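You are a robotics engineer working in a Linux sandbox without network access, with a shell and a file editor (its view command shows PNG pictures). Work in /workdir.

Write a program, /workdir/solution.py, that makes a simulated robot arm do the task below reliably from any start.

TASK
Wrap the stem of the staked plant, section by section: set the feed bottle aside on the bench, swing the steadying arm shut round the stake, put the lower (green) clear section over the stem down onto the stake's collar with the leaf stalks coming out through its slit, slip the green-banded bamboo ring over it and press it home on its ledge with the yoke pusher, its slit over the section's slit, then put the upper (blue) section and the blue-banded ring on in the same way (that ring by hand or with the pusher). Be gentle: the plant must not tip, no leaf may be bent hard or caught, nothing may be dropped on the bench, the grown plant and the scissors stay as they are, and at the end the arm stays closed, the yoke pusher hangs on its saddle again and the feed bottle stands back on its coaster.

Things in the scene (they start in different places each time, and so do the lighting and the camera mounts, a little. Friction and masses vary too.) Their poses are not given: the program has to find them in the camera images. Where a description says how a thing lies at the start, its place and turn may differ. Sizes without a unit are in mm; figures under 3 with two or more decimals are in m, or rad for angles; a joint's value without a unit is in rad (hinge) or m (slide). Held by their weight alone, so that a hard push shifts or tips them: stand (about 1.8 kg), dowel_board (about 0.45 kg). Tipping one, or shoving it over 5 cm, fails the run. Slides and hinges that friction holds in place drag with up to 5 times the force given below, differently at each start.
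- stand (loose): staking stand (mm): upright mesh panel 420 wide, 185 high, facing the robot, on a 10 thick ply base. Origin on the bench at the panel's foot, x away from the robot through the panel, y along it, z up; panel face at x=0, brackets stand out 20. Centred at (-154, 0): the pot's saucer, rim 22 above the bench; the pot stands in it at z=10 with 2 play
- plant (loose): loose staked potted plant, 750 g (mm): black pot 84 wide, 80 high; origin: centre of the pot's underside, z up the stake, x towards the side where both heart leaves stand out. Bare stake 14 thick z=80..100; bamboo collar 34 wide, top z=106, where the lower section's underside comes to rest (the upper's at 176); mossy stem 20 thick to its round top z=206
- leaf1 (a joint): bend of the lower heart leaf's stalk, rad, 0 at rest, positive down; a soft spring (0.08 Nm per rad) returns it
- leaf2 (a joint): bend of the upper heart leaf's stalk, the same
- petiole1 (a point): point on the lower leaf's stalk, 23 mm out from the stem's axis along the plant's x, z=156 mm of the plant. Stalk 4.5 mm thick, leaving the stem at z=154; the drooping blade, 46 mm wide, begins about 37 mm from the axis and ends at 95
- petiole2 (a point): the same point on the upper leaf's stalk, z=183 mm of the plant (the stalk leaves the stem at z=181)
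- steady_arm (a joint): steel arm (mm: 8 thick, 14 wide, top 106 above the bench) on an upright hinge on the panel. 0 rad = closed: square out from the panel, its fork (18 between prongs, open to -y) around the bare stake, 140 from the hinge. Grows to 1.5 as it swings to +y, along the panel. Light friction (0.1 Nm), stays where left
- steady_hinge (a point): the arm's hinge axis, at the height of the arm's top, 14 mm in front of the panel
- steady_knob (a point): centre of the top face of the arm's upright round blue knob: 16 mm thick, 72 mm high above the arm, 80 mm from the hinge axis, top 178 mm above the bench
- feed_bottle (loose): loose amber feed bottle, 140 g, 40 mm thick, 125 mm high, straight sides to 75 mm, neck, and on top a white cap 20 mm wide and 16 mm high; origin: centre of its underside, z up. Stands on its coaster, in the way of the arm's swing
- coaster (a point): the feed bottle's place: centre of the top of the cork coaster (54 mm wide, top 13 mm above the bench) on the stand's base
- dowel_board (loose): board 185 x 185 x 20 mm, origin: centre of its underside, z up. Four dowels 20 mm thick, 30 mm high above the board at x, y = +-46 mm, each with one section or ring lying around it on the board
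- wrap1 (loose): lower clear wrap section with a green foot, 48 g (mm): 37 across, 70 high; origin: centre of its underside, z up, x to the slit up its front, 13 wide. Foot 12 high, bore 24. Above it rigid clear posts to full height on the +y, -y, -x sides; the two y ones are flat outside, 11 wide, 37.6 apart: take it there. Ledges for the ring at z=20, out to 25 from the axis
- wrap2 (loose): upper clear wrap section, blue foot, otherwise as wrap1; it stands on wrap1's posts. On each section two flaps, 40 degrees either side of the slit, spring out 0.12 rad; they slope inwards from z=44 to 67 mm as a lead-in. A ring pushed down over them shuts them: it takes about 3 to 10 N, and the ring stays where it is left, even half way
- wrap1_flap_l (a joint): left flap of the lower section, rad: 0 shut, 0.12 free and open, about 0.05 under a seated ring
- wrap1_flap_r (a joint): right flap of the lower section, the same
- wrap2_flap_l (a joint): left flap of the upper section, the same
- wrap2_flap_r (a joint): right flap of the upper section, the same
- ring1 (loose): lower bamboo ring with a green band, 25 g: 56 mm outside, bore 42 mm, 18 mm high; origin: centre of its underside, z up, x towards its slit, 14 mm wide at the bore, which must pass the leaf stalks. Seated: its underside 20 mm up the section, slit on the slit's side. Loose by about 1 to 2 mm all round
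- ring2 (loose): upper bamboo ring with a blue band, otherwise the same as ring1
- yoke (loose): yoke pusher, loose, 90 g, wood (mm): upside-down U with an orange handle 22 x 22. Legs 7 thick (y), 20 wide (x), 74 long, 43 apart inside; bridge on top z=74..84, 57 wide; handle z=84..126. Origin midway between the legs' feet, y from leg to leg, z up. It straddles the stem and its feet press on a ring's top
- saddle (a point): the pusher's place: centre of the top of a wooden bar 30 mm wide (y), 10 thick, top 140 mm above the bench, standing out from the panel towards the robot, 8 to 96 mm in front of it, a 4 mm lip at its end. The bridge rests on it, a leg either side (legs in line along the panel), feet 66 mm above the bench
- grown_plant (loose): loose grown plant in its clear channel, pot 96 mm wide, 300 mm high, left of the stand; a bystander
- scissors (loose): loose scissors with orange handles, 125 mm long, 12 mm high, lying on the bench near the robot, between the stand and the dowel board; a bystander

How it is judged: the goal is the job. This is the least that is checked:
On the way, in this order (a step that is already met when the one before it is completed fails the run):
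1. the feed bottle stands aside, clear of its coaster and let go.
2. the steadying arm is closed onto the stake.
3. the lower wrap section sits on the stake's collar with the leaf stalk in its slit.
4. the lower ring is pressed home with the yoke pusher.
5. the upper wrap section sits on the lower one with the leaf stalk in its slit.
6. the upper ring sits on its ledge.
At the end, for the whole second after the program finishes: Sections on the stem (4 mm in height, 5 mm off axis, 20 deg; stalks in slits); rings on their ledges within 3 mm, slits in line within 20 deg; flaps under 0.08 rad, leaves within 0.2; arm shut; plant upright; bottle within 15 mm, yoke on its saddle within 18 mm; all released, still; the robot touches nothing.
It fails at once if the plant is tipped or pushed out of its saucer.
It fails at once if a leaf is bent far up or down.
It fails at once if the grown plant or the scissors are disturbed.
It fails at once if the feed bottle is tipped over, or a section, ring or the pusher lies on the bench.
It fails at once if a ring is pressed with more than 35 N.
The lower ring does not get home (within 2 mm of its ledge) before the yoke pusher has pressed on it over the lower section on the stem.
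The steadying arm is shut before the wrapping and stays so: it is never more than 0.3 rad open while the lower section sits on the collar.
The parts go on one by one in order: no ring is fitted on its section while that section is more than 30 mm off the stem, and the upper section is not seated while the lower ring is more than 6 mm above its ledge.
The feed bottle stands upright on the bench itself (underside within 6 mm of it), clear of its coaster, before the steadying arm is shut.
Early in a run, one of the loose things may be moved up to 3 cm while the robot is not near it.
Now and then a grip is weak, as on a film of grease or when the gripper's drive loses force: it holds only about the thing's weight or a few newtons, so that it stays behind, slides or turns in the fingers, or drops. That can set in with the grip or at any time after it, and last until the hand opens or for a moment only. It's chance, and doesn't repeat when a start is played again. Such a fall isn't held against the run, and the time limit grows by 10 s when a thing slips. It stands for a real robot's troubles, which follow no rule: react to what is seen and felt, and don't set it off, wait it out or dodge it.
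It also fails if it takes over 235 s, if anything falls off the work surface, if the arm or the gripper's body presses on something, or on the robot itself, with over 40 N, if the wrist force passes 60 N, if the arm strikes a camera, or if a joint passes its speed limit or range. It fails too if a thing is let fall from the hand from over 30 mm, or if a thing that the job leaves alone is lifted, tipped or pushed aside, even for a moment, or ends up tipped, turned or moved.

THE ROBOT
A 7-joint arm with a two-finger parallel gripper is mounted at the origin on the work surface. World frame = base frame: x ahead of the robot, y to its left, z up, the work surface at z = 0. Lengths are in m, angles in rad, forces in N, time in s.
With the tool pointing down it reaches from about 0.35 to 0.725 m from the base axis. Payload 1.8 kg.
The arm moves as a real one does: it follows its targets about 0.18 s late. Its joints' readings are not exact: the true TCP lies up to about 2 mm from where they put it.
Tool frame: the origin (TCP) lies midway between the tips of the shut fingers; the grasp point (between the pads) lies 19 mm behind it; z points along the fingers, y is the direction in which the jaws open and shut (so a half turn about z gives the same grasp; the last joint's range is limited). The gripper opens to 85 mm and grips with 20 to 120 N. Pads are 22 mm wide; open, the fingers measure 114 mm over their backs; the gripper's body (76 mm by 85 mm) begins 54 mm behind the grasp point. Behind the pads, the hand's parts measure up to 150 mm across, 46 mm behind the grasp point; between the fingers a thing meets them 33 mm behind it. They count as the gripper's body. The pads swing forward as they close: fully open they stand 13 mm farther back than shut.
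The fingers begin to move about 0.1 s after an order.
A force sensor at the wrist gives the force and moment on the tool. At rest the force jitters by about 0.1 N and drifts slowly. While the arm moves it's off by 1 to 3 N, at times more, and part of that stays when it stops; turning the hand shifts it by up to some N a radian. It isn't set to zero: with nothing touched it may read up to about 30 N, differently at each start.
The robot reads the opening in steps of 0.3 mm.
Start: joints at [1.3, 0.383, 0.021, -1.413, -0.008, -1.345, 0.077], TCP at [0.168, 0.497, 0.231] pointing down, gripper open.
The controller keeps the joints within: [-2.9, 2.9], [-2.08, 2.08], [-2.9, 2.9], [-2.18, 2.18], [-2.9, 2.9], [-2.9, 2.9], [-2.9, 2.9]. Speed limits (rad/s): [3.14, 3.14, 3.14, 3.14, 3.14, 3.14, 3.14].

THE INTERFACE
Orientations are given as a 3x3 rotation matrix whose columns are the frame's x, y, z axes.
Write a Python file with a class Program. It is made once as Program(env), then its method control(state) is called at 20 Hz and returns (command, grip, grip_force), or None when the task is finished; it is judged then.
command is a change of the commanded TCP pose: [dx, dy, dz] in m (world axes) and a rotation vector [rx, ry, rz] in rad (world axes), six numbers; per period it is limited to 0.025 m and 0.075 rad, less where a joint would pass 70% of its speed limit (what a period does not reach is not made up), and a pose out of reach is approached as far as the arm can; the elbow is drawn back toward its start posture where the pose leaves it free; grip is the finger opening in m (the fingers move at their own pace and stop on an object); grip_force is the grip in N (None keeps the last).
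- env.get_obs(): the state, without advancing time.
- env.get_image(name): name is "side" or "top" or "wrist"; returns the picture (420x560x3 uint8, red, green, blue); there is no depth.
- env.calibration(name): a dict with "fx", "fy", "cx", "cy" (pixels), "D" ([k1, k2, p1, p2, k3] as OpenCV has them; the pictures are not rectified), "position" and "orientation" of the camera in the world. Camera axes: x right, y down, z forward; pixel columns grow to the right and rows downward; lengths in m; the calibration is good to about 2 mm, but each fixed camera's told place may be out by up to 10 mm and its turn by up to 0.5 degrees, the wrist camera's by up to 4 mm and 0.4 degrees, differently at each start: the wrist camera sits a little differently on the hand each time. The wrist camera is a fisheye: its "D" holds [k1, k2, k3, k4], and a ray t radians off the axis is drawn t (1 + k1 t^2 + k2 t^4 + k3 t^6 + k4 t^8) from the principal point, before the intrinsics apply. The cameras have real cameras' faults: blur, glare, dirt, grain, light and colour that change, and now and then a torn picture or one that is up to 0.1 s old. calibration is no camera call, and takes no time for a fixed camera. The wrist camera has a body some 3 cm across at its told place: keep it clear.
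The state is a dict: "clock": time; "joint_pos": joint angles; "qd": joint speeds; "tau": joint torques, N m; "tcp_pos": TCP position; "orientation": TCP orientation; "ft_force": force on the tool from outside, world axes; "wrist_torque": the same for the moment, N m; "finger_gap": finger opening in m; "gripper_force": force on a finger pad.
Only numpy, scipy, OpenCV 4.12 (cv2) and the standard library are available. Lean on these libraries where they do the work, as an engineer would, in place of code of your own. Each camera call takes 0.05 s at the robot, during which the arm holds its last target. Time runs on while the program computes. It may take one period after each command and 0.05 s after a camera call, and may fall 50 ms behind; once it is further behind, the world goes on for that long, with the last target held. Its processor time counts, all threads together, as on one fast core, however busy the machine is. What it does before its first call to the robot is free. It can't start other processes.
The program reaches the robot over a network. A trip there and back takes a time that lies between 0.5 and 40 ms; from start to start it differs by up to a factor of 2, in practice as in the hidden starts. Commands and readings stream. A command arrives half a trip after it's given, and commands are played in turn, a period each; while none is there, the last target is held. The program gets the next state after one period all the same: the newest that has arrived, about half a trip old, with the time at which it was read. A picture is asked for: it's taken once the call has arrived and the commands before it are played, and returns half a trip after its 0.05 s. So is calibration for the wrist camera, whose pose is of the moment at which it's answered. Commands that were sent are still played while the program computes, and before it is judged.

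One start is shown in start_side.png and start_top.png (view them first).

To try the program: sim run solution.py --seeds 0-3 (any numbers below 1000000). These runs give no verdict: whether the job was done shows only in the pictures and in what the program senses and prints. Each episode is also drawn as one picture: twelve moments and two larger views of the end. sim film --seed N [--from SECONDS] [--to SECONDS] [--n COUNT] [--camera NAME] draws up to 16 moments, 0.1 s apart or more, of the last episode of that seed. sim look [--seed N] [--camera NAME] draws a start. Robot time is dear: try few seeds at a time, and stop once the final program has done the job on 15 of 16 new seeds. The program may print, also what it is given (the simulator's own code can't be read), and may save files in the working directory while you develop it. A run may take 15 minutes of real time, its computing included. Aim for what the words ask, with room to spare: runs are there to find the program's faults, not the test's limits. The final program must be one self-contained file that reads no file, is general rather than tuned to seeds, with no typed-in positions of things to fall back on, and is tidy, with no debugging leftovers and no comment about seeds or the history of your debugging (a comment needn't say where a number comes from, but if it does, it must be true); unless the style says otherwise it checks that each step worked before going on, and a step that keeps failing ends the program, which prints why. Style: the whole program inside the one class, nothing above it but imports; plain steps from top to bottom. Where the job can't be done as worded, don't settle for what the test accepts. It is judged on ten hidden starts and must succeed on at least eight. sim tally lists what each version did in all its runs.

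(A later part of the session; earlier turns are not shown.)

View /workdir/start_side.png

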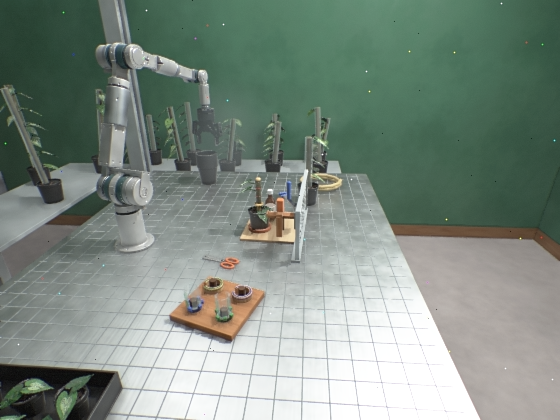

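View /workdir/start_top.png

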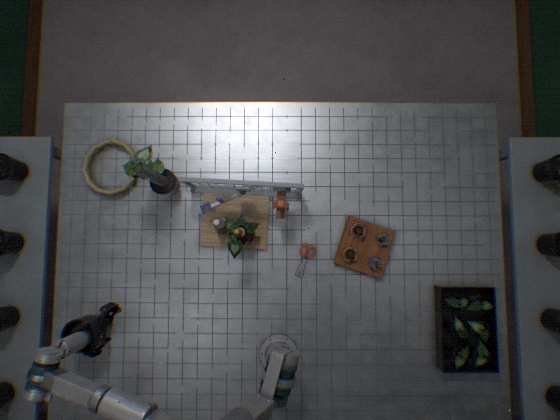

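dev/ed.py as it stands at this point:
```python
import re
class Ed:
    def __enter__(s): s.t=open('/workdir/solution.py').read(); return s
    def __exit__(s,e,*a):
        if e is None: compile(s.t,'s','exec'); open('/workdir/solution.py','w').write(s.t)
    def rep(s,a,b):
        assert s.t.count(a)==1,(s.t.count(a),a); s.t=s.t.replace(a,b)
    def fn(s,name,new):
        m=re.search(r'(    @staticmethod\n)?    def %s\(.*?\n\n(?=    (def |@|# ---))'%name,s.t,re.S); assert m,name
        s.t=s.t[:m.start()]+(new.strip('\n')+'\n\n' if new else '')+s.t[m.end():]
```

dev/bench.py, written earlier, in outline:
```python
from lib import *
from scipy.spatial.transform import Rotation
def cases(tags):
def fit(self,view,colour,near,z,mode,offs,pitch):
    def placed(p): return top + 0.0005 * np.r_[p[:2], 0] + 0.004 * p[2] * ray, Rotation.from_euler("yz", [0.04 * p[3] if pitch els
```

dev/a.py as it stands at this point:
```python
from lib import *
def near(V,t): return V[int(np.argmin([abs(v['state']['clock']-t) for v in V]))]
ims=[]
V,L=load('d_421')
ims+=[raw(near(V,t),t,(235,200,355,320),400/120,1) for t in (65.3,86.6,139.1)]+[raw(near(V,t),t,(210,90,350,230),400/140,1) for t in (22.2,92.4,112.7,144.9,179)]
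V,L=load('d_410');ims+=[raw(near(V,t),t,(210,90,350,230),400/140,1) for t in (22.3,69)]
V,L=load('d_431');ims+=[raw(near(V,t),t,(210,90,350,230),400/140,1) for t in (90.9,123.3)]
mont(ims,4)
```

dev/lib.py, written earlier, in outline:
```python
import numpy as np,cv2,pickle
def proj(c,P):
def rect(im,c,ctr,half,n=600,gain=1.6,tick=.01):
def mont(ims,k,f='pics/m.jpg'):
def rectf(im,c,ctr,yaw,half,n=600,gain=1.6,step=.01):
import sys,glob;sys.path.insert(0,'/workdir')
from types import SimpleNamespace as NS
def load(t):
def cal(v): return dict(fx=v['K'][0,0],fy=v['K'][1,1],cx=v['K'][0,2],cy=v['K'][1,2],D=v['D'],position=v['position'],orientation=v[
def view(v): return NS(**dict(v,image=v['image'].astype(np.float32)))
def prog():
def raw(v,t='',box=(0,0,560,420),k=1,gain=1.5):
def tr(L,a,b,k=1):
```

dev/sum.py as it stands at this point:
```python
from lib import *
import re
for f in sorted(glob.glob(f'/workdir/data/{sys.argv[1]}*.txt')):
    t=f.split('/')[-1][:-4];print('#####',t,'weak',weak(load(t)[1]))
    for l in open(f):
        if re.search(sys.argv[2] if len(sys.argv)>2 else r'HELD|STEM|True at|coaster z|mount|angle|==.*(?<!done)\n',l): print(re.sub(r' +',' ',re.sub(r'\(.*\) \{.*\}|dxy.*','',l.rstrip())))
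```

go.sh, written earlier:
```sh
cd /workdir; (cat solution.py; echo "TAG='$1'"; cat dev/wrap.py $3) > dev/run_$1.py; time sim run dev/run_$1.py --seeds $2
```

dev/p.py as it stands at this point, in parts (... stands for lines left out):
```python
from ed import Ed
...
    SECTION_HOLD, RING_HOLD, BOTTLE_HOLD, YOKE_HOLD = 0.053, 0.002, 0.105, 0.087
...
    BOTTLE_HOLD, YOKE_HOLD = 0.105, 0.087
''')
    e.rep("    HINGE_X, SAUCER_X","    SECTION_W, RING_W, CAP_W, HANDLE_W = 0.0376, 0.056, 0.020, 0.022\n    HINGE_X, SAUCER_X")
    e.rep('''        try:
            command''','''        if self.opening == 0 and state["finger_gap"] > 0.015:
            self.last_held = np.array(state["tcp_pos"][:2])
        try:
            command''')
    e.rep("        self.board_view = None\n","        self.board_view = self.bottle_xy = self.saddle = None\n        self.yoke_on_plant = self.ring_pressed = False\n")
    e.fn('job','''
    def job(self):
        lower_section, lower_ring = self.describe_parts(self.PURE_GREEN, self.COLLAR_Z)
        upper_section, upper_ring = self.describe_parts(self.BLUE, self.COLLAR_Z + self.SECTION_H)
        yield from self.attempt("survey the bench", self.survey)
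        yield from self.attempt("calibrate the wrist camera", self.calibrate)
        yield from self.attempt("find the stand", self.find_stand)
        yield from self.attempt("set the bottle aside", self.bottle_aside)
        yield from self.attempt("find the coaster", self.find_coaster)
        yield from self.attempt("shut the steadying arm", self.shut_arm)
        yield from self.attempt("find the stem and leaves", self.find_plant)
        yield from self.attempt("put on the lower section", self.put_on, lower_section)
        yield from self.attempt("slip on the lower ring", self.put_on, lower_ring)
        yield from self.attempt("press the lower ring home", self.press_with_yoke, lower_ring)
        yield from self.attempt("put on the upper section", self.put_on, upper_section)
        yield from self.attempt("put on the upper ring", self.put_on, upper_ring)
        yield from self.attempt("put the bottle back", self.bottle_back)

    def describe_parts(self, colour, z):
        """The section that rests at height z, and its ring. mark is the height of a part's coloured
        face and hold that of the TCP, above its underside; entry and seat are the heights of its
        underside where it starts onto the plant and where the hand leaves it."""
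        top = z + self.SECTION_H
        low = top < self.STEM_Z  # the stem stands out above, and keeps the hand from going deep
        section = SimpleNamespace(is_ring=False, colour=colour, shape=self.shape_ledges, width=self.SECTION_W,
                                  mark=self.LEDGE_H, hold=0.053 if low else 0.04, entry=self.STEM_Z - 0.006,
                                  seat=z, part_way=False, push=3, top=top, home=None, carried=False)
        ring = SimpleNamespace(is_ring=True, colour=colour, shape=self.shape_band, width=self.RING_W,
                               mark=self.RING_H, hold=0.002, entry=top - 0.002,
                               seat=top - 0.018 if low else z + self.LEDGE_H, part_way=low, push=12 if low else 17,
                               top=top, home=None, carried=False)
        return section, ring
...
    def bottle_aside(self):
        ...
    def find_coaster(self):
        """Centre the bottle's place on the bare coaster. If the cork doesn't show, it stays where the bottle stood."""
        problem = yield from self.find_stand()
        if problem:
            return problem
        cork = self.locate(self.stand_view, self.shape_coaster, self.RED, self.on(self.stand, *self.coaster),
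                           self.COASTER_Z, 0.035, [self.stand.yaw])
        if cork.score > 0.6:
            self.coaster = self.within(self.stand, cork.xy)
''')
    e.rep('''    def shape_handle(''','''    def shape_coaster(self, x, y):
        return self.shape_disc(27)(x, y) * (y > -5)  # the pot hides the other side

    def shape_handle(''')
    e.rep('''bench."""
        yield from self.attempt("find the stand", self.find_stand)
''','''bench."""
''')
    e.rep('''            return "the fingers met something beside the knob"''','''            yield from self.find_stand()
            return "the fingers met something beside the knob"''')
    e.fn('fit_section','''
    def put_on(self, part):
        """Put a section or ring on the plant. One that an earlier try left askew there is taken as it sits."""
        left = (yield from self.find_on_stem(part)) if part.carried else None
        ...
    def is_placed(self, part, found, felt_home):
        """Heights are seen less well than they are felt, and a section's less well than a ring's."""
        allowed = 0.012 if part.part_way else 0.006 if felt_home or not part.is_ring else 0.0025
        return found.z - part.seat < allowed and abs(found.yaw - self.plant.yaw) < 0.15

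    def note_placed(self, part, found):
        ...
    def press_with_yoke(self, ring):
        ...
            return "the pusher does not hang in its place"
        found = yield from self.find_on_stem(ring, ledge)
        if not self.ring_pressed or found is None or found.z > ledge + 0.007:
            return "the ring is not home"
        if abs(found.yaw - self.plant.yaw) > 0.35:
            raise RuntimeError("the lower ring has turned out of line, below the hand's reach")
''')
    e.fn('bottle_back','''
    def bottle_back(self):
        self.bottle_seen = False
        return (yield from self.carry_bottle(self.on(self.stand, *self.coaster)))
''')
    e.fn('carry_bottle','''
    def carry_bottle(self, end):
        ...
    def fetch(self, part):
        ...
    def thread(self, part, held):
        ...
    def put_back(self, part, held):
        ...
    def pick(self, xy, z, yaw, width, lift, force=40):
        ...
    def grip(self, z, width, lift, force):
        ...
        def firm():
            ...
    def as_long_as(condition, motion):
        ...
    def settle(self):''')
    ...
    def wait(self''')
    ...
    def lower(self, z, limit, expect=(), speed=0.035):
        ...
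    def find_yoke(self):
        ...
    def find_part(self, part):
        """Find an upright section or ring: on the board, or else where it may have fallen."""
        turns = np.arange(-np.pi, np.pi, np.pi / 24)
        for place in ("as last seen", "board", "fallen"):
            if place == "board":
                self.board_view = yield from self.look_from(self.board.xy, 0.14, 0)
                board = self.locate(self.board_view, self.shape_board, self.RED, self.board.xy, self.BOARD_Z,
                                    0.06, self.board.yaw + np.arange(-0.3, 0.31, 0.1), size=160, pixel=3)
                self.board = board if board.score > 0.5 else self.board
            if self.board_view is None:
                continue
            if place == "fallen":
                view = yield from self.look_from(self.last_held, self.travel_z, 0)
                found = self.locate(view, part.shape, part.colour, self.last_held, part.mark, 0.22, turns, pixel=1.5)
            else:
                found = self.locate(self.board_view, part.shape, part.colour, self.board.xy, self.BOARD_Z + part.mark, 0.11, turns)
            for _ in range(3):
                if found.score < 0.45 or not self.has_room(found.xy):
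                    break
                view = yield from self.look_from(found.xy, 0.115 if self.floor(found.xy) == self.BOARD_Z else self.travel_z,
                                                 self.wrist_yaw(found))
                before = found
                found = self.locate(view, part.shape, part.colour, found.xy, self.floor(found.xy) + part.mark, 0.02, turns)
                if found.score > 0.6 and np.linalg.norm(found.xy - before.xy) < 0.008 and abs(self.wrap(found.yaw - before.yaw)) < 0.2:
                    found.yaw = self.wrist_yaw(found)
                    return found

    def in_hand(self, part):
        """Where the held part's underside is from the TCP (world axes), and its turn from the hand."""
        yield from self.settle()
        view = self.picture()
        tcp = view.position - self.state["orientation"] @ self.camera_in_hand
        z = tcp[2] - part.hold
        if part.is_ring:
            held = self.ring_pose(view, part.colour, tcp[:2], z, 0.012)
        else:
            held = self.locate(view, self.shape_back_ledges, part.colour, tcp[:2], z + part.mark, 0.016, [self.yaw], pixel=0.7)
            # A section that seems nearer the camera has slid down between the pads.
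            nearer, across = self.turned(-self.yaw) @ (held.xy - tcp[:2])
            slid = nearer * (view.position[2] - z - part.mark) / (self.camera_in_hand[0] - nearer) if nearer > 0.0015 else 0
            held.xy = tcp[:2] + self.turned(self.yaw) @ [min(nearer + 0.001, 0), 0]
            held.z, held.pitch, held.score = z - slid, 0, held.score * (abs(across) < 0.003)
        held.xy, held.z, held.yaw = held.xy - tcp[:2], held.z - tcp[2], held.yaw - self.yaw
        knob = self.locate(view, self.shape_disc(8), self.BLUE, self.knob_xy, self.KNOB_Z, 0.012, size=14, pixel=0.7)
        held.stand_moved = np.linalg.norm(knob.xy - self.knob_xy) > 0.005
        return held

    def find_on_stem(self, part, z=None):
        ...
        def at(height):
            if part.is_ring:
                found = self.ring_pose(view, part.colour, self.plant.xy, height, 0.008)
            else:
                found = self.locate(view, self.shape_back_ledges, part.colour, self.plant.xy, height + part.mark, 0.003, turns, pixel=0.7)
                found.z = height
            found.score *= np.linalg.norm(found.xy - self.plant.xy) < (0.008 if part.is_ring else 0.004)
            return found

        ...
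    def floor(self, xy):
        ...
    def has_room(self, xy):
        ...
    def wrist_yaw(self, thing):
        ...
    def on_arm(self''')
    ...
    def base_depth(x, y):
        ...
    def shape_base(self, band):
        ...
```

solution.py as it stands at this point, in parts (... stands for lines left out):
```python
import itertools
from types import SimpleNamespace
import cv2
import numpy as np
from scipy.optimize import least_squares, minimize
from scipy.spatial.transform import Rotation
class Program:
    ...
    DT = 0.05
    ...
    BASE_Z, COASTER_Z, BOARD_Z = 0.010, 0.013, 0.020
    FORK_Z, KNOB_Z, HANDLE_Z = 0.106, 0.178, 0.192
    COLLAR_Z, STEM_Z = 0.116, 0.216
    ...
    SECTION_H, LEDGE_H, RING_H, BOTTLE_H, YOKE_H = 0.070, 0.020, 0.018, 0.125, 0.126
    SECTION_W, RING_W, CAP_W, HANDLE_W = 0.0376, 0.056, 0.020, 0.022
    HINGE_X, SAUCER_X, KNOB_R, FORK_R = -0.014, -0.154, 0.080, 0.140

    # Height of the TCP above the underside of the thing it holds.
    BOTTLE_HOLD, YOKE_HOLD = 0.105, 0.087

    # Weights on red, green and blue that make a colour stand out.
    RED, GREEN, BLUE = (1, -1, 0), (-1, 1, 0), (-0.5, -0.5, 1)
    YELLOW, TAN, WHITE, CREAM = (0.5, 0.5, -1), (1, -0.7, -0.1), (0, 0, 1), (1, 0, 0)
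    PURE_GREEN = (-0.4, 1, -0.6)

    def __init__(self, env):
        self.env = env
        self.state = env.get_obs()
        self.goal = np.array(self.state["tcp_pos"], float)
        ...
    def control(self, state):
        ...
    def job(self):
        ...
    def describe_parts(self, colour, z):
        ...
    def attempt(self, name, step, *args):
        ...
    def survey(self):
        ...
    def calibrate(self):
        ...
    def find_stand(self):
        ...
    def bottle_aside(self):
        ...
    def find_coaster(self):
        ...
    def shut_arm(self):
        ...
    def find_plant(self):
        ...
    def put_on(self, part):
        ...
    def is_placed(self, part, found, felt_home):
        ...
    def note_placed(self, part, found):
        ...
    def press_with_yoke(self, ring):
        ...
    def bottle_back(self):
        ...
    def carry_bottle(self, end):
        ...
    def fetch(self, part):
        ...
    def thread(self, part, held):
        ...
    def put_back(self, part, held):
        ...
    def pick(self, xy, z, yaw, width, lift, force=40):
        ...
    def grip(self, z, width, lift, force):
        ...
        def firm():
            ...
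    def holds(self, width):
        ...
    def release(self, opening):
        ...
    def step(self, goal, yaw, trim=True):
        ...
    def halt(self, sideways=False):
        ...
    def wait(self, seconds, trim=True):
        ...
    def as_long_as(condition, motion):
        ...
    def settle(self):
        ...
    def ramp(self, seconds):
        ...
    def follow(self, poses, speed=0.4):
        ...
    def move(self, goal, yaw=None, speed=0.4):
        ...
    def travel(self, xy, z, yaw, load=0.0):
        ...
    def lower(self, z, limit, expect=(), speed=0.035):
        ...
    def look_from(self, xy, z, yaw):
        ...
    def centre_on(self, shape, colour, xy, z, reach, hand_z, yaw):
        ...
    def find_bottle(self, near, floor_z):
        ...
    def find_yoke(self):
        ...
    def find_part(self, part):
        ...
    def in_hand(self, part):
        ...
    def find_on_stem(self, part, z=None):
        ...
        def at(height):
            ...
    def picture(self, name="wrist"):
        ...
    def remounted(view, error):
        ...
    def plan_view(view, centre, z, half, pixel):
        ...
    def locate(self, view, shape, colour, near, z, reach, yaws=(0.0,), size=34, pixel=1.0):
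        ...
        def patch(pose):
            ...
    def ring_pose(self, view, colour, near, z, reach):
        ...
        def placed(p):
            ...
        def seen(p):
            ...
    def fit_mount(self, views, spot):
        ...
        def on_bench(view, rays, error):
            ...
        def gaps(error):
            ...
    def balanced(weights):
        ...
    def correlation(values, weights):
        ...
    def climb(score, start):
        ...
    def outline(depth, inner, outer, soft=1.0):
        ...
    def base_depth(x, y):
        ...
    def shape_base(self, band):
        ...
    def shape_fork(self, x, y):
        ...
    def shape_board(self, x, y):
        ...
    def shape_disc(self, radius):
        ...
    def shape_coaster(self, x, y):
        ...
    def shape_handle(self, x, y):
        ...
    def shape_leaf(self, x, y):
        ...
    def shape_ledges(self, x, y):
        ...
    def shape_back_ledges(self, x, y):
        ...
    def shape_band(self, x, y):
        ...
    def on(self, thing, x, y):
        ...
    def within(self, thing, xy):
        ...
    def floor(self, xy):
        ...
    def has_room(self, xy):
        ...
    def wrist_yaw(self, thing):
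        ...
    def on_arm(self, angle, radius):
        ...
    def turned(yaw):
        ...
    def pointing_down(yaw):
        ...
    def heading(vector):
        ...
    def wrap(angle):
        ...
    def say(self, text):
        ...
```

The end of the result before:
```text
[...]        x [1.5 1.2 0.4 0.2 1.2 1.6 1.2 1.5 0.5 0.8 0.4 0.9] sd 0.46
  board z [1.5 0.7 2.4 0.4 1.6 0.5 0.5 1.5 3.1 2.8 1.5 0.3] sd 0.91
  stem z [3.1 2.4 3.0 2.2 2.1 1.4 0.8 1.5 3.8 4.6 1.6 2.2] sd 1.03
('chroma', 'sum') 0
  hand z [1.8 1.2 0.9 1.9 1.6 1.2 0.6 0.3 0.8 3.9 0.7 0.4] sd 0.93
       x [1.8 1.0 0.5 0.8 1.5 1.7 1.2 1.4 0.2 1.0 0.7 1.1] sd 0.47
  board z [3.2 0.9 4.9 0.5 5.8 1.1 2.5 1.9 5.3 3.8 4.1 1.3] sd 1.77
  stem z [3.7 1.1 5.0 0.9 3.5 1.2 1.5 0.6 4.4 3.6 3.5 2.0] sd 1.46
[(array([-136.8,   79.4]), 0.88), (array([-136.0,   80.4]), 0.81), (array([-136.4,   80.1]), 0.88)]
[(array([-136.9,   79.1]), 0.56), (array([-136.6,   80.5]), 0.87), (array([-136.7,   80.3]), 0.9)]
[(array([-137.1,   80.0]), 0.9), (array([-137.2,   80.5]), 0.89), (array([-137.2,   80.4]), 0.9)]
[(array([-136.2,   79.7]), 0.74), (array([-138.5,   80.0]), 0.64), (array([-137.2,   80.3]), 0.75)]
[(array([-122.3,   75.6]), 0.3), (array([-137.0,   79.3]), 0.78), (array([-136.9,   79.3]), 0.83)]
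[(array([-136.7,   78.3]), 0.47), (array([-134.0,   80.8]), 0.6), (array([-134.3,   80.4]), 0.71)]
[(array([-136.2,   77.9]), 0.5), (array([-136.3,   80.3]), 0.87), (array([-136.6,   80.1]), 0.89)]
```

```bash
cd /workdir; cat > dev/p.py <<'E'
from ed import Ed
with Ed() as e:
    e.fn('ring_pose','''
    def ring_pose(self, view, ring, near, z, reach):
        """A roughly level ring near height z: xy and z of its underside, yaw, pitch and correlation.
        The fit is to the coloured band between its bamboo rims; its size in the picture tells its height."""
        rough = self.locate(view, self.shape_band, ring.colour, near, z + self.RING_H, reach, [self.yaw])
        top = np.r_[rough.xy, z + self.RING_H]
        ray = (top - view.position) / np.linalg.norm(top - view.position)
        band_colour = view.image[..., np.argmax(ring.colour)] - view.image[..., 0]
        angles = np.linspace(-np.pi, np.pi, 180, endpoint=False)
        radii, across = 0.02445 + np.array([-0.0029, -0.0012, 0.0012, 0.0029]), np.array([-1, 1, 1, -1])
        points = np.kron(radii[:, None], np.c_[np.cos(angles), np.sin(angles), 0 * angles])

        def placed(p):
            return top + 0.0005 * np.r_[p[:2], 0] + 0.004 * p[2] * ray, Rotation.from_euler("yz", [0.04 * p[3], self.yaw])

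        def seen(p):
            centre, turn = placed(p)
            rays = (centre + turn.apply(points) - view.position) @ view.orientation
            pixels = cv2.fisheye.distortPoints((rays[:, :2] / rays[:, 2:])[None], view.K, view.D)
            return cv2.remap(band_colour, np.float32(pixels), None, cv2.INTER_CUBIC).reshape(4, -1)

        best = self.climb(lambda p: (across @ seen(p)).sum(), np.zeros(4))
        centre, turn = placed(best)
        under = centre - turn.apply([0, 0, self.RING_H])
        band = across @ seen(best)
        in_slit = np.clip((0.34 - abs(self.wrap(angles - angles[:, None] - np.pi))) / 0.07, -1, 1) + 1
        gap = in_slit @ np.clip(band, 0, max(np.median(band), 1) * 0.7)
        closed = in_slit[np.argmin(gap)] == 0
        score = self.correlation(seen(best)[:, closed].ravel(), np.repeat(across, closed.sum()))
        return SimpleNamespace(xy=under[:2], z=under[2], yaw=self.yaw + angles[np.argmin(gap)], pitch=0.04 * best[3], score=score)
''')
    e.rep('''            held = self.ring_pose(view, part.colour, tcp[:2], z, 0.012)
''','''            held = self.ring_pose(view, part, tcp[:2], z, 0.012)
            # Unless it has clearly slipped, the grasp tells its height and turn better than this view.
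            held.z = held.z if abs(held.z - z) > 0.0025 else z
            held.yaw = held.yaw if abs(held.yaw - self.yaw) > 0.08 else self.yaw
''')
    e.rep('''                found = self.ring_pose(view, part.colour, self.plant.xy, height, 0.008)
''','''                found = self.ring_pose(view, part, self.plant.xy, height, 0.008)
                found.z -= part.height_error
''')
    e.rep('''                    found.yaw = self.wrist_yaw(found)
''','''                    if part.is_ring:  # lying at a known height, it shows how far off the heights seen of it are
                        floor = self.floor(found.xy)
                        part.height_error = np.clip(self.ring_pose(view, part, found.xy, floor, 0.004).z - floor, -0.003, 0.003)
                    found.yaw = self.wrist_yaw(found)
''')
    e.rep("else 0.0025\n","else 0.0018\n")
    e.rep("if nearer > 0.0015","if nearer > 0.002")
    e.rep('''        cork = self.locate(self.stand_view, self.shape_coaster, self.RED, self.on(self.stand, *self.coaster),
                           self.COASTER_Z, 0.035, [self.stand.yaw])
        if cork.score > 0.45:
            self.coaster = self.within(self.stand, cork.xy)
''','''        for reach in (0.016, 0.045):
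            cork = self.locate(self.stand_view, self.shape_coaster, self.CORK, self.on(self.stand, *self.coaster),
                               self.COASTER_Z, reach, [self.stand.yaw])
            if cork.score > 0.5 and np.linalg.norm(cork.xy - self.on(self.stand, self.SAUCER_X, 0)) > 0.07:
                self.coaster = self.within(self.stand, cork.xy)
                return None
''')
    e.rep("WHITE, CREAM = (0.5, 0.5, -1), (1, -0.7, -0.1), (0, 0, 1), (1, 0, 0)","WHITE, CORK = (0.5, 0.5, -1), (1, -0.7, -0.1), (0, 0, 1), (0.6, -1, -0.2)")
E
python3 dev/p.py; cat > dev/a.py <<'E'
from bench import *
C=cases(sys.argv[1:]);np.set_printoptions(precision=1,linewidth=200,floatmode='fixed')
for kind in('hand','board','stem'):
    R=[]
    for t,k,v,col,xy,z in C:
        if k==kind:
            P.yaw=v['yaw'];r=P.ring_pose(view(v),NS(colour=col),xy,z,.012);R.append([*(P.turned(-P.yaw)@(r.xy-xy)*1e3),(r.z-z)*1e3,100*(r.yaw-P.yaw),r.pitch*100,r.score*100])
    print(kind);print(np.array(R).T)
E
python3 dev/a.py b_ c_426 c_441 c_455 d_410 d_421 d_431
```

```text
hand
[[ 0.3 -0.3 -0.5 -0.5  0.4  0.8  0.6  0.6 -0.7 -1.5  0.1  0.4]
 [-0.5 -0.3 -0.5 -0.5  0.2  0.3 -0.4 -0.3  0.3  0.6 -1.4 -1.0]
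 [-0.5 -0.5 -0.1  0.0  0.0  0.1 -0.7 -0.8  0.4  1.1 -0.6 -0.7]
 [ 0.0 -3.5  0.0  0.0  0.0  0.0  0.0  0.0  0.0  0.0  0.0  0.0]
 [ 1.5  1.7  1.7  1.6  1.0  0.7  0.0  0.5  1.9  4.3 -0.2  0.4]
 [89.9 91.3 90.0 89.1 90.5 90.0 96.1 96.2 85.5 90.2 92.4 93.6]]
board
[[-0.1 -0.3  0.1 -0.1  0.3 -0.2  0.0 -0.2 -0.1 -0.2 -0.2  0.2 -0.1]
 [-0.1 -0.1  0.0 -0.1  0.0 -0.0  0.0  0.0 -0.0  0.0 -0.0 -0.1 -0.0]
 [-1.1  1.2 -0.9  1.7 -0.9  0.3 -0.3 -1.0  0.1  2.1  2.0  0.6 -0.0]
 [ 0.0 -3.5 -3.5  0.0 -3.5  0.0  0.0  0.0  0.0  0.0  0.0  0.0 -3.5]
 [ 1.2  2.0  0.4  1.5 -1.1  1.5  0.3  1.1  1.3  1.7  2.1 -0.1  1.5]
 [98.4 96.5 98.6 99.1 99.2 98.4 98.5 98.7 98.3 98.4 98.4 97.5 98.8]]
stem
[[ -0.5  -0.1   0.2  -0.1  -0.5  -0.1  -0.1  -0.0  -0.9  -0.5   0.5  -0.0]
 [ -0.1   0.0   0.2  -0.0  -0.1   0.0   0.0   0.0  -0.1  -0.0  -0.0   0.1]
 [  0.8  -0.7   0.0  -0.8  -0.4  -0.6  -1.7  -0.8   1.2   1.8  -1.4  -0.0]
 [  7.0   0.0 -14.0 -10.5  -3.5   0.0  -7.0   0.0  -7.0   0.0  10.5   3.5]
 [  3.8   0.2  -0.6  -0.1   3.4  -0.2   0.2   0.1   6.6   3.4  -0.1   0.8]
 [ 91.6  95.1  88.7  95.7  92.7  95.1  95.4  97.0  85.4  93.8  92.1  94.5]]
```

```bash
cd /workdir; cat > dev/a.py <<'E'
from lib import *
import time
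P=prog()
for t in('c_426','d_410','d_421'):
    V,L=load(t);P.plant=NS(xy=V[11]['found'][0][3]['xy'],yaw=V[11]['found'][1][3]['yaw']);P.yaw=P.plant.yaw;P.travel_z=0
    parts=P.describe_parts(P.PURE_GREEN,.116)+P.describe_parts(P.BLUE,.186)
    for i,v in enumerate(V[:34]):
        if i>=10 and np.linalg.norm(v['position'][:2]-P.on(P.plant,.027,0))<.031:
            def lf(*a):
                return view(v);yield
            P.look_from=lf;o=[];t0=time.process_time()
            for p in parts:
                p.height_error=0
                try: next(P.find_on_stem(p))
                except StopIteration as e: r=e.value;o.append(r and '%.0f/%.2f/%.2f'%(r.z*1e3,r.yaw-P.yaw,r.score))
            print(t,i,o,round(time.process_time()-t0,1))
E
python3 dev/a.py
```

```text
c_426 10 [None, None, None, None] 2.3
c_426 11 [None, None, None, None] 2.4
c_426 17 ['116/0.01/0.82', None, None, None] 1.5
c_426 20 [None, '165/0.03/0.96', None, None] 1.8
c_426 22 ['156/0.15/0.52', '137/0.03/0.92', None, '187/0.03/0.65'] 2.5
c_426 25 [None, '134/0.00/0.67', '186/-0.01/0.88', None] 1.5
c_426 28 [None, None, None, '205/0.00/0.95'] 2.0
d_410 10 [None, None, None, None] 2.6
d_410 11 [None, None, None, None] 2.4
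d_410 16 ['116/0.01/0.78', None, None, None] 1.5
d_410 19 [None, '167/0.00/0.98', None, None] 1.9
d_410 22 ['176/-0.30/0.51', '134/-0.07/0.95', None, '183/0.00/0.55'] 2.7
d_410 25 [None, '134/-0.07/0.68', '186/0.01/0.85', None] 2.3
d_410 28 [None, None, None, '205/0.00/0.97'] 2.0
d_421 10 [None, None, None, None] 2.8
d_421 11 [None, None, None, None] 2.5
d_421 16 ['116/0.01/0.72', None, None, None] 1.7
d_421 23 [None, '166/-0.10/0.92', None, None] 2.1
d_421 26 [None, '139/0.10/0.88', None, None] 2.7
d_421 29 [None, '134/0.00/0.59', '186/-0.00/0.82', None] 2.0
d_421 32 [None, None, None, '208/0.00/0.94'] 2.0
d_421 33 [None, None, None, '208/0.00/0.95'] 1.9
```

```bash
cd /workdir; sed -i 's/np.repeat(across, closed.sum()))$/np.repeat(across, closed.sum())) * (rough.score > 0.3)/' solution.py
bash dev/go.sh e 8-13; python3 dev/sum.py e_
```

```text
seed 8: ran (140.02 s, 0.67 s of it while the program computed)
  peaks (forces smoothed over 0.04 s; joint_speed as a share of its limit): {'wrist_N': 19.43, 'joint_speed': 0.52}
  printed:
    id e_427555
      98.3 s  put on the upper section: the grip did not hold
     138.6 s  put the bottle back: done
    real 986 pics 32 77
seed 9: ran (137.2 s, 0.58 s of it while the program computed)
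  peaks (forces smoothed over 0.04 s; joint_speed as a share of its limit): {'wrist_N': 19.16, 'joint_speed': 0.5}
  printed:
    id e_444592
     135.8 s  put the bottle back: done
    real 889 pics 31 75
seed 10: ran (133.97 s, 0.69 s of it while the program computed)
  peaks (forces smoothed over 0.04 s; joint_speed as a share of its limit): {'wrist_N': 19.92, 'joint_speed': 0.52}
  printed:
    id e_423972
     132.6 s  put the bottle back: done
    real 879 pics 31 75
seed 11: ran (133.57 s, 0.64 s of it while the program computed)
  peaks (forces smoothed over 0.04 s; joint_speed as a share of its limit): {'wrist_N': 20.67, 'joint_speed': 0.5}
  printed:
    id e_438485
     132.2 s  put the bottle back: done
    real 957 pics 31 71
seed 12: ran (132.33 s, 0.65 s of it while the program computed)
  peaks (forces smoothed over 0.04 s; joint_speed as a share of its limit): {'wrist_N': 20.37, 'joint_speed': 0.66}
  printed:
    id e_433690
     130.9 s  put the bottle back: done
    real 980 pics 31 71
seed 13: ran (128.57 s, 0.72 s of it while the program computed)
  peaks (forces smoothed over 0.04 s; joint_speed as a share of its limit): {'wrist_N': 19.82, 'joint_speed': 0.68}
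  printed:
    id e_451342
     127.2 s  put the bottle back: done
    real 928 pics 31 62
seed 8 drawn, picture: /workdir/pics/film_17_8.png
seed 9 drawn, picture: /workdir/pics/film_17_9.png
seed 10 drawn, picture: /workdir/pics/film_17_10.png
seed 11 drawn, picture: /workdir/pics/film_17_11.png
seed 12 drawn, picture: /workdir/pics/film_17_12.png
seed 13 drawn, picture: /workdir/pics/film_17_13.png
6 run
##### e_423972 weak []
 7.8 mount [ 3.21 -0.62 -3.02 -0.92 3.23 -3.72] 0.39670848562631256
 9.8 angle 1.0934560981887538
 17.4 lower to 99.0 True at [416.63 258.94 104.67] 
 21.2 angle 1.0943334034291095
 21.2 locate shape_coaster z 0.013 [529.07 179.07] d [ -3.83 -13.91] yaw -0.023 score 0.82
 30.5 angle 0.011935019868499097
 46.5 HELD [0. 0.] z -53.0 yaw -0.004 pitch 0.000 score 0.86
 51.4 lower to 163.0 True at [504.25 101.11 169.15] 
 53.2 STEM [-0.16 -0.21] z 116.0 yaw 0.012 score 0.66
 63.2 HELD [ 0.38 -0.39] z -2.0 yaw 0.000 pitch 0.004 score 0.94
 68.9 STEM [-0.31 -0.35] z 166.8 yaw 0.000 score 0.97
 80.5 lower to 229.0 True at [504.33 100.77 240.73] 
 86.0 lower to 145.0 True at [587.2 -39.05 153.12] 
 89.4 STEM [0.65 0.15] z 134.5 yaw 0.035 score 0.91
 100.0 HELD [0. 0.] z -40.0 yaw 0.002 pitch 0.000 score 0.81
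 103.4 lower to 220.0 True at [504.45 101.09 225.92] 
 105.0 STEM [ 0.87 -0.19] z 186.0 yaw 0.001 score 0.87
 115.3 HELD [ 0.1 -0.31] z -2.0 yaw 0.000 pitch 0.004 score 0.94
 119.4 lower to 197.3 True at [506.27 101.26 207.96] 
 121.4 STEM [ 0.93 -0.34] z 204.9 yaw -0.000 score 0.95
 129.9 lower to 112.0 True at [528.01 178.96 117.56] 
##### e_427555 weak [(97.3, 98.0), (120.3, 124.2)]
 8.2 mount [ 3.07 0.3 0.05 1.23 -3.86 -6.66] 0.22364415168993346
 10.0 angle 1.0845019448682045
 18.1 lower to 99.0 True at [407.92 181.83 104.68] 
 22.6 angle 1.084223000233771
 22.6 locate shape_coaster z 0.013 [529.87 119.98] d [ 8.87 -6.86] yaw 0.917 score 0.75
 32.1 angle 0.011864909756791775
 48.4 HELD [0. 0.] z -53.0 yaw 0.005 pitch 0.000 score 0.86
 53.5 lower to 163.0 True at [518.28 38.17 169.28] 
 55.2 STEM [ 0.33 -0.6 ] z 116.0 yaw -0.002 score 0.83
 65.4 HELD [ 0.73 -0.36] z -2.0 yaw 0.000 pitch 0.006 score 0.91
 71.1 STEM [-0.49 -1.07] z 168.7 yaw 0.000 score 0.97
 82.3 lower to 229.0 True at [518.74 37.48 240.43] 
 87.3 lower to 145.0 True at [616.23 -92.21 152.78] 
 91.0 STEM [ 1.31 -1.23] z 135.2 yaw -0.035 score 0.90
 98.3 == put on the upper section: the grip did not hold
 106.4 HELD [0. 0.] z -40.0 yaw 0.007 pitch 0.000 score 0.84
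 109.8 lower to 220.0 True at [518.54 37.91 225.86] 
 111.5 STEM [ 0.95 -0.22] z 186.0 yaw -0.009 score 0.87
 121.9 HELD [-0.12 -0.47] z -2.0 yaw 0.000 pitch 0.009 score 0.93
 125.8 lower to 197.3 True at [520.46 37.92 208.56] 
 127.8 STEM [-1.67 -0.29] z 206.4 yaw 0.000 score 0.96
 136.1 lower to 112.0 True at [529.07 119.55 117.55] 
##### e_433690 weak []
 8.8 mount [ 0.64 2.07 2.57 0.9 4.32 -5.53] 0.23333455752427845
 10.8 angle 1.1279961080858598
 18.5 lower to 99.0 True at [400.74 244.21 104.63] 
 22.3 angle 1.126467041449402
 22.3 locate shape_coaster z 0.013 [514.29 164.81] d [-0.99 -1.58] yaw -1.508 score 0.83
 31.7 angle 0.0077051325663410886
 46.2 HELD [0. 0.] z -53.0 yaw -0.007 pitch 0.000 score 0.87
 51.0 lower to 163.0 True at [489.67 86.47 169.27] 
 52.9 STEM [ 0.17 -0.77] z 116.0 yaw 0.014 score 0.87
 62.1 HELD [ 0.39 -0.36] z -2.0 yaw 0.000 pitch 0.002 score 0.88
 67.8 STEM [-1.02 -0.57] z 166.4 yaw -0.035 score 0.97
 79.2 lower to 229.0 True at [490.23 85.55 240.59] 
 84.1 lower to 145.0 True at [566.68 -55.71 152.92] 
 87.6 STEM [ 0.63 -1.52] z 134.8 yaw 0.000 score 0.93
 98.6 HELD [0. 0.] z -40.0 yaw -0.007 pitch 0.000 score 0.85
 102.2 lower to 220.0 True at [489.84 86.17 225.75] 
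 104.0 STEM [-0.11 0.04] z 186.0 yaw 0.005 score 0.86
 114.1 HELD [-0.04 -0.5 ] z -2.0 yaw 0.000 pitch 0.004 score 0.89
 118.1 lower to 197.3 True at [491.71 86.09 208.09] 
 120.0 STEM [0.41 0.05] z 206.3 yaw 0.000 score 0.97
 128.7 lower to 112.0 True at [513.12 164.25 117.56] 
##### e_438485 weak [(97.4, 103.4), (117.1, 117.1)]
 8.2 mount [ 0.59 -1.35 -4.71 1.19 -5.49 -5.92] 0.2999626042768655
 10.2 angle 1.0916470730305674
 17.7 lower to 99.0 True at [475.68 220.11 104.76] 
 21.6 angle 1.0916374113835863
 21.6 locate shape_coaster z 0.013 [585.34 137.85] d [13.39 -3.64] yaw -0.001 score 0.75
 31.1 angle 0.006049275015357569
 46.0 HELD [0. 0.] z -53.0 yaw -0.007 pitch 0.000 score 0.87
 51.0 lower to 163.0 True at [558.12 60.52 169.05] 
 53.4 STEM [-0.05 -0.38] z 116.0 yaw 0.006 score 0.86
 63.4 HELD [ 0.21 -0.22] z -2.0 yaw 0.000 pitch 0.008 score 0.94
 69.1 STEM [-0.31 -0.59] z 166.5 yaw 0.000 score 0.96
 80.7 lower to 229.0 True at [558.31 58.85 240.46] 
 85.9 lower to 145.0 True at [639.03 -85.16 152.84] 
 89.3 STEM [ 1.34 -1.89] z 134.5 yaw -0.035 score 0.91
 99.3 HELD [0. 0.] z -40.0 yaw 0.006 pitch 0.000 score 0.83
 105.4 STEM [-0.38 -0.3 ] z 186.0 yaw -0.001 score 0.88
 114.5 HELD [-1.22 -0.26] z -2.0 yaw 0.000 pitch 0.003 score 0.95
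 118.7 lower to 197.3 True at [559.9 58.84 206.6 ] 
 120.7 STEM [-0.16 -1.05] z 205.6 yaw -0.000 score 0.95
 129.9 lower to 112.0 True at [583.98 138.07 117.53] 
##### e_444592 weak []
 7.5 mount [-0.29 1.57 0.84 -0.62 -1.1 -3.11] 0.49871128728623537
 9.4 angle 1.0838995729262075
 17.6 lower to 99.0 True at [442.55 145.88 105.03] 
 21.7 angle 1.0871430586510602
 21.7 locate shape_coaster z 0.013 [564.39 83.7 ] d [-11.21 -4.07] yaw -0.414 score 0.88
 31.0 angle 0.017142178052808266
 47.3 HELD [0. 0.] z -53.0 yaw 0.000 pitch 0.000 score 0.86
 52.3 lower to 163.0 True at [551.2 3.55 169.18] 
 54.4 STEM [-0.26 -0.71] z 116.0 yaw -0.005 score 0.84
 65.4 HELD [ 0.1 -0.39] z -2.0 yaw 0.000 pitch 0.004 score 0.90
 71.4 STEM [-0.85 -1.74] z 168.1 yaw 0.000 score 0.97
 82.5 lower to 229.0 True at [551.04 2.76 240.92] 
 88.1 lower to 145.0 True at [ 645.35 -123.84 153.27] 
 92.4 STEM [1.21 0.22] z 134.6 yaw -0.000 score 0.90
 101.8 HELD [0. 0.] z -40.0 yaw 0.008 pitch 0.000 score 0.82
 105.2 lower to 220.0 True at [551.19 3.42 225.84] 
 107.4 STEM [0.55 0.03] z 186.0 yaw -0.005 score 0.87
 118.0 HELD [-1.38 -0.43] z -2.0 yaw 0.000 pitch 0.003 score 0.90
 122.1 lower to 197.3 True at [553.8 4.38 207.88] 
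 124.5 STEM [ 0.78 -0.21] z 204.9 yaw -0.000 score 0.96
 132.9 lower to 112.0 True at [563.55 83.14 117.61] 
##### e_451342 weak []
 8.2 mount [ 0.19 0.07 1.09 -4.24 -5.41 -4.07] 0.2128953218284435
 10.2 angle 1.1538664524967164
 18.3 lower to 99.0 True at [409.58 186.5 104.7 ] 
 22.0 angle 1.156439660077937
 22.0 locate shape_coaster z 0.013 [524.13 109.95] d [ 2.08 -10.05] yaw -0.023 score 0.85
 31.5 angle 0.011724184676330296
 45.4 HELD [0. 0.] z -53.0 yaw 0.001 pitch 0.000 score 0.85
 50.3 lower to 163.0 True at [501.26 31.5 169.61] 
 52.2 STEM [ 0.21 -0.65] z 116.0 yaw 0.013 score 0.76
 61.4 HELD [ 0.17 -0.64] z -2.0 yaw 0.000 pitch 0.011 score 0.94
 67.0 STEM [-0.54 -0.43] z 167.1 yaw -0.035 score 0.98
 78.5 lower to 229.0 True at [501.55 30.85 240.49] 
 83.4 lower to 145.0 True at [ 580.95 -108.38 152.79] 
 87.0 STEM [ 1.13 -1.53] z 134.7 yaw 0.000 score 0.93
 95.7 HELD [0. 0.] z -40.0 yaw 0.004 pitch 0.000 score 0.83
 99.4 lower to 220.0 True at [501.26 30.98 225.97] 
 101.2 STEM [ 0.79 -1.2 ] z 186.0 yaw -0.006 score 0.87
 110.3 HELD [-0.48 -0.79] z -2.0 yaw 0.000 pitch 0.007 score 0.95
 114.3 lower to 197.3 True at [504.33 30.3 207.86] 
 116.4 STEM [ 1.42 -0.99] z 206.3 yaw -0.000 score 0.97
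 124.9 lower to 112.0 True at [523.66 109.7 117.55] 

real	32m3.310s
user	0m0.092s
sys	0m0.017s
```

```bash
cd /workdir; cat > dev/p.py <<'E'
from ed import Ed
with Ed() as e:
    e.rep("push=12 if low else 17","push=12 if low else 15")
    e.rep('''        yield from self.attempt("find the stand", self.find_stand)
        if not part.is_ring:
            yield from self.attempt("find the stem and leaves", self.find_plant)
''','''        before = self.stand
        yield from self.attempt("find the stand", self.find_stand)
        if self.section_xy is None:
            yield from self.attempt("find the stem and leaves", self.find_plant)
        else:
            self.plant.yaw += self.stand.yaw - before.yaw
            self.plant.xy = self.on(self.stand, *self.within(before, self.plant.xy))
            self.section_xy = self.on(self.stand, *self.within(before, self.section_xy))
''')
    e.rep("self.bottle_xy = self.saddle = None","self.bottle_xy = self.section_xy = self.saddle = None")
E
python3 dev/p.py; cat > dev/fault.py <<'E'

Logged=Program
class Program(Logged):
    """Opens the fingers a little at chosen moments, to exercise the recoveries."""
    def __init__(s,env):
        super().__init__(env); s.left=0
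        d=lambda xy:np.linalg.norm(s.state['tcp_pos'][:2]-xy); z=lambda:s.state['tcp_pos'][2]
        H=lambda w:s.opening==0 and s.holds(w) and s.state['gripper_force']>25
        F=dict(
         bottle_out=lambda:H(.02) and not hasattr(s,'plant') and s.grip_force==40 and d(s.bottle_xy)>.03,
         bottle_back=lambda:H(.02) and hasattr(s,'plant') and s.grip_force==40 and d(s.bottle_xy)>.008,
         sec_stem=lambda:H(.0376) and d(s.plant.xy)<.003 and z()<.28,
         sec_rise=lambda:H(.0376) and d(s.plant.xy)>.1 and z()>.15,
         ring_rise=lambda:H(.056) and d(s.plant.xy)>.1 and z()>.13,
         ring_cross=lambda:H(.056) and .1<d(s.plant.xy)<.28 and z()>.2,
         ring_stem=lambda:H(.056) and d(s.plant.xy)<.003 and .26<z()<.27,
         yoke_plant=lambda:s.grip_force==70 and H(.022) and d(s.plant.xy)<.01 and z()<.246 and s.goal[2]>z()+.004,
         yoke_rise=lambda:s.grip_force==70 and H(.022) and d(s.plant.xy)>.1 and z()>.215)
        s.F={k:F[k] for k in PLAN[s.id.split('_')[1]]}
    def control(s,st):
        r=super().control(st)
        if r is None: return r
        for k in list(s.F):
            if s.F[k](): del s.F[k]; s.left=8; s.gap=st['finger_gap']+.005; s.say('INJECT '+k)
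        if s.left: s.left-=1; return r[0],max(s.gap,r[1]),20
        return r
PLAN={'451342':['bottle_out','sec_stem','yoke_plant','ring_stem'],'433690':['ring_rise','yoke_rise','bottle_back'],'423972':['ring_cross'],'444592':['sec_rise']}
E
cat > dev/a.py <<'E'
from lib import *
P=prog()
for f in sorted(glob.glob('data/[cde]_*.pkl')):
    V,L=load(f[5:-4]);st=NS(**V[0]['found'][0][3])
    r=P.locate(view(V[0]),lambda x,y:P.outline(48-np.hypot(x,y),30,20,4),(0,-1,0),np.array([.65,.45]),.06,.15,size=75,pixel=3)
    cam=L[:,1:3]+np.c_[np.cos(L[:,7]+.18),np.sin(L[:,7]+.18)]*.086
    print(f,r.xy,P.within(st,r.xy),'cam %.3f tcp %.3f'%(np.linalg.norm(cam-r.xy,axis=1).min(),np.linalg.norm(L[:,1:3]-r.xy,axis=1).min()),np.abs(L[:,17:]).max(0).round(2))
E
python3 dev/a.py; bash dev/go.sh f 9,10,12,13 dev/fault.py
```

```text
data/c_426569.pkl [0.6313 0.443 ] [-0.0621  0.4002] cam 0.181 tcp 0.256 [1.3  0.81 0.27 1.83 0.12 1.74 1.45]
data/c_441508.pkl [0.5953 0.4333] [-0.11    0.3717] cam 0.127 tcp 0.201 [1.3  0.77 0.25 1.75 0.12 1.77 1.55]
data/c_455507.pkl [0.6436 0.4606] [0.0185 0.3595] cam 0.225 tcp 0.286 [1.3  0.93 0.24 1.85 0.18 1.88 1.5 ]
data/d_410510.pkl [0.6238 0.4291] [-0.0576  0.353 ] cam 0.171 tcp 0.232 [1.3  0.82 0.25 1.77 0.12 1.7  1.67]
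data/d_421201.pkl [0.6687 0.4268] [-0.0438  0.3445] cam 0.176 tcp 0.239 [1.3  0.92 0.24 1.65 0.18 1.87 1.38]
data/d_431200.pkl [0.5461 0.4088] [-0.1011  0.2594] cam 0.072 tcp 0.149 [1.3  0.96 0.24 1.75 0.15 1.8  1.58]
data/e_423972.pkl [0.5782 0.4795] [-0.1098  0.3778] cam 0.131 tcp 0.205 [1.3  0.77 0.27 1.76 0.14 1.71 2.03]
data/e_427555.pkl [0.5754 0.4221] [-0.0716  0.3806] cam 0.156 tcp 0.241 [1.3  0.86 0.26 1.86 0.12 1.75 1.26]
data/e_433690.pkl [0.579  0.4479] [-0.101   0.3583] cam 0.134 tcp 0.200 [1.3  0.74 0.25 1.79 0.12 1.68 1.5 ]
data/e_438485.pkl [0.6014 0.4461] [-0.1424  0.3895] cam 0.106 tcp 0.190 [1.3  0.81 0.24 1.85 0.13 1.81 1.45]
data/e_444592.pkl [0.6042 0.4438] [-0.0799  0.4278] cam 0.176 tcp 0.258 [1.3  0.89 0.3  1.8  0.16 1.84 1.9 ]
data/e_451342.pkl [0.5909 0.4627] [-0.1032  0.4259] cam 0.158 tcp 0.244 [1.3  0.66 0.26 1.94 0.11 1.7  1.42]
seed 9: stopped at 148.46 s: the program took too long in real time, or broke the connection (148.46 s, 0.82 s of it while the program computed)
  peaks (forces smoothed over 0.04 s; joint_speed as a share of its limit): {'wrist_N': 19.1, 'joint_speed': 0.5}
  printed:
    id f_444592
      44.5 s  INJECT sec_rise
      49.1 s  put on the lower section: it slipped out of the hand
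seed 10: stopped at 154.05 s: the program took too long in real time, or broke the connection (154.05 s, 0.96 s of it while the program computed)
  peaks (forces smoothed over 0.04 s; joint_speed as a share of its limit): {'wrist_N': 19.34, 'joint_speed': 0.55}
  printed:
    id f_423972
      63.5 s  INJECT ring_cross
      66.6 s  slip on the lower ring: it slipped out of the hand
     147.6 s  put the bottle back: the grip did not hold
seed 12: ran (109.55 s, 0.76 s of it while the program computed)
  peaks (forces smoothed over 0.04 s; joint_speed as a share of its limit): {'wrist_N': 11.27, 'joint_speed': 0.64}
  printed:
    id f_433690
      60.2 s  INJECT ring_rise
      63.9 s  slip on the lower ring: it slipped out of the hand
      86.9 s  INJECT yoke_rise
      92.6 s  press the lower ring home: the pusher does not hang in its place
      98.2 s  press the lower ring home: the grip did not hold
     101.7 s  press the lower ring home: the pusher is not on its saddle
     104.9 s  press the lower ring home: the pusher is not on its saddle
     108.2 s  press the lower ring home: the pusher is not on its saddle
     108.2 s  giving up: could not press the lower ring home: the pusher is not on its saddle
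    real 756 pics 39 88
seed 13: stopped at 140.54 s: the program took too long in real time, or broke the connection (140.54 s, 1.19 s of it while the program computed)
  peaks (forces smoothed over 0.04 s; joint_speed as a share of its limit): {'wrist_N': 22.19, 'joint_speed': 0.67}
  printed:
    id f_451342
      15.8 s  INJECT bottle_out
      18.1 s  set the bottle aside: the bottle does not stand where it should
      51.9 s  INJECT sec_stem
      63.8 s  slip on the lower ring: the grip did not hold
      89.1 s  INJECT yoke_plant
     121.3 s  INJECT ring_stem
     126.1 s  put on the upper ring: it slipped out of the hand
     133.0 s  put on the upper ring: it is not seen upright and within reach
     137.9 s  put on the upper ring: it is not seen upright and within reach
seed 9 drawn, picture: /workdir/pics/film_21_9.png
seed 10 drawn, picture: /workdir/pics/film_21_10.png
seed 12 drawn, picture: /workdir/pics/film_21_12.png
seed 13 drawn, picture: /workdir/pics/film_21_13.png
4 run

real	18m23.507s
user	0m0.139s
sys	0m0.018s
```

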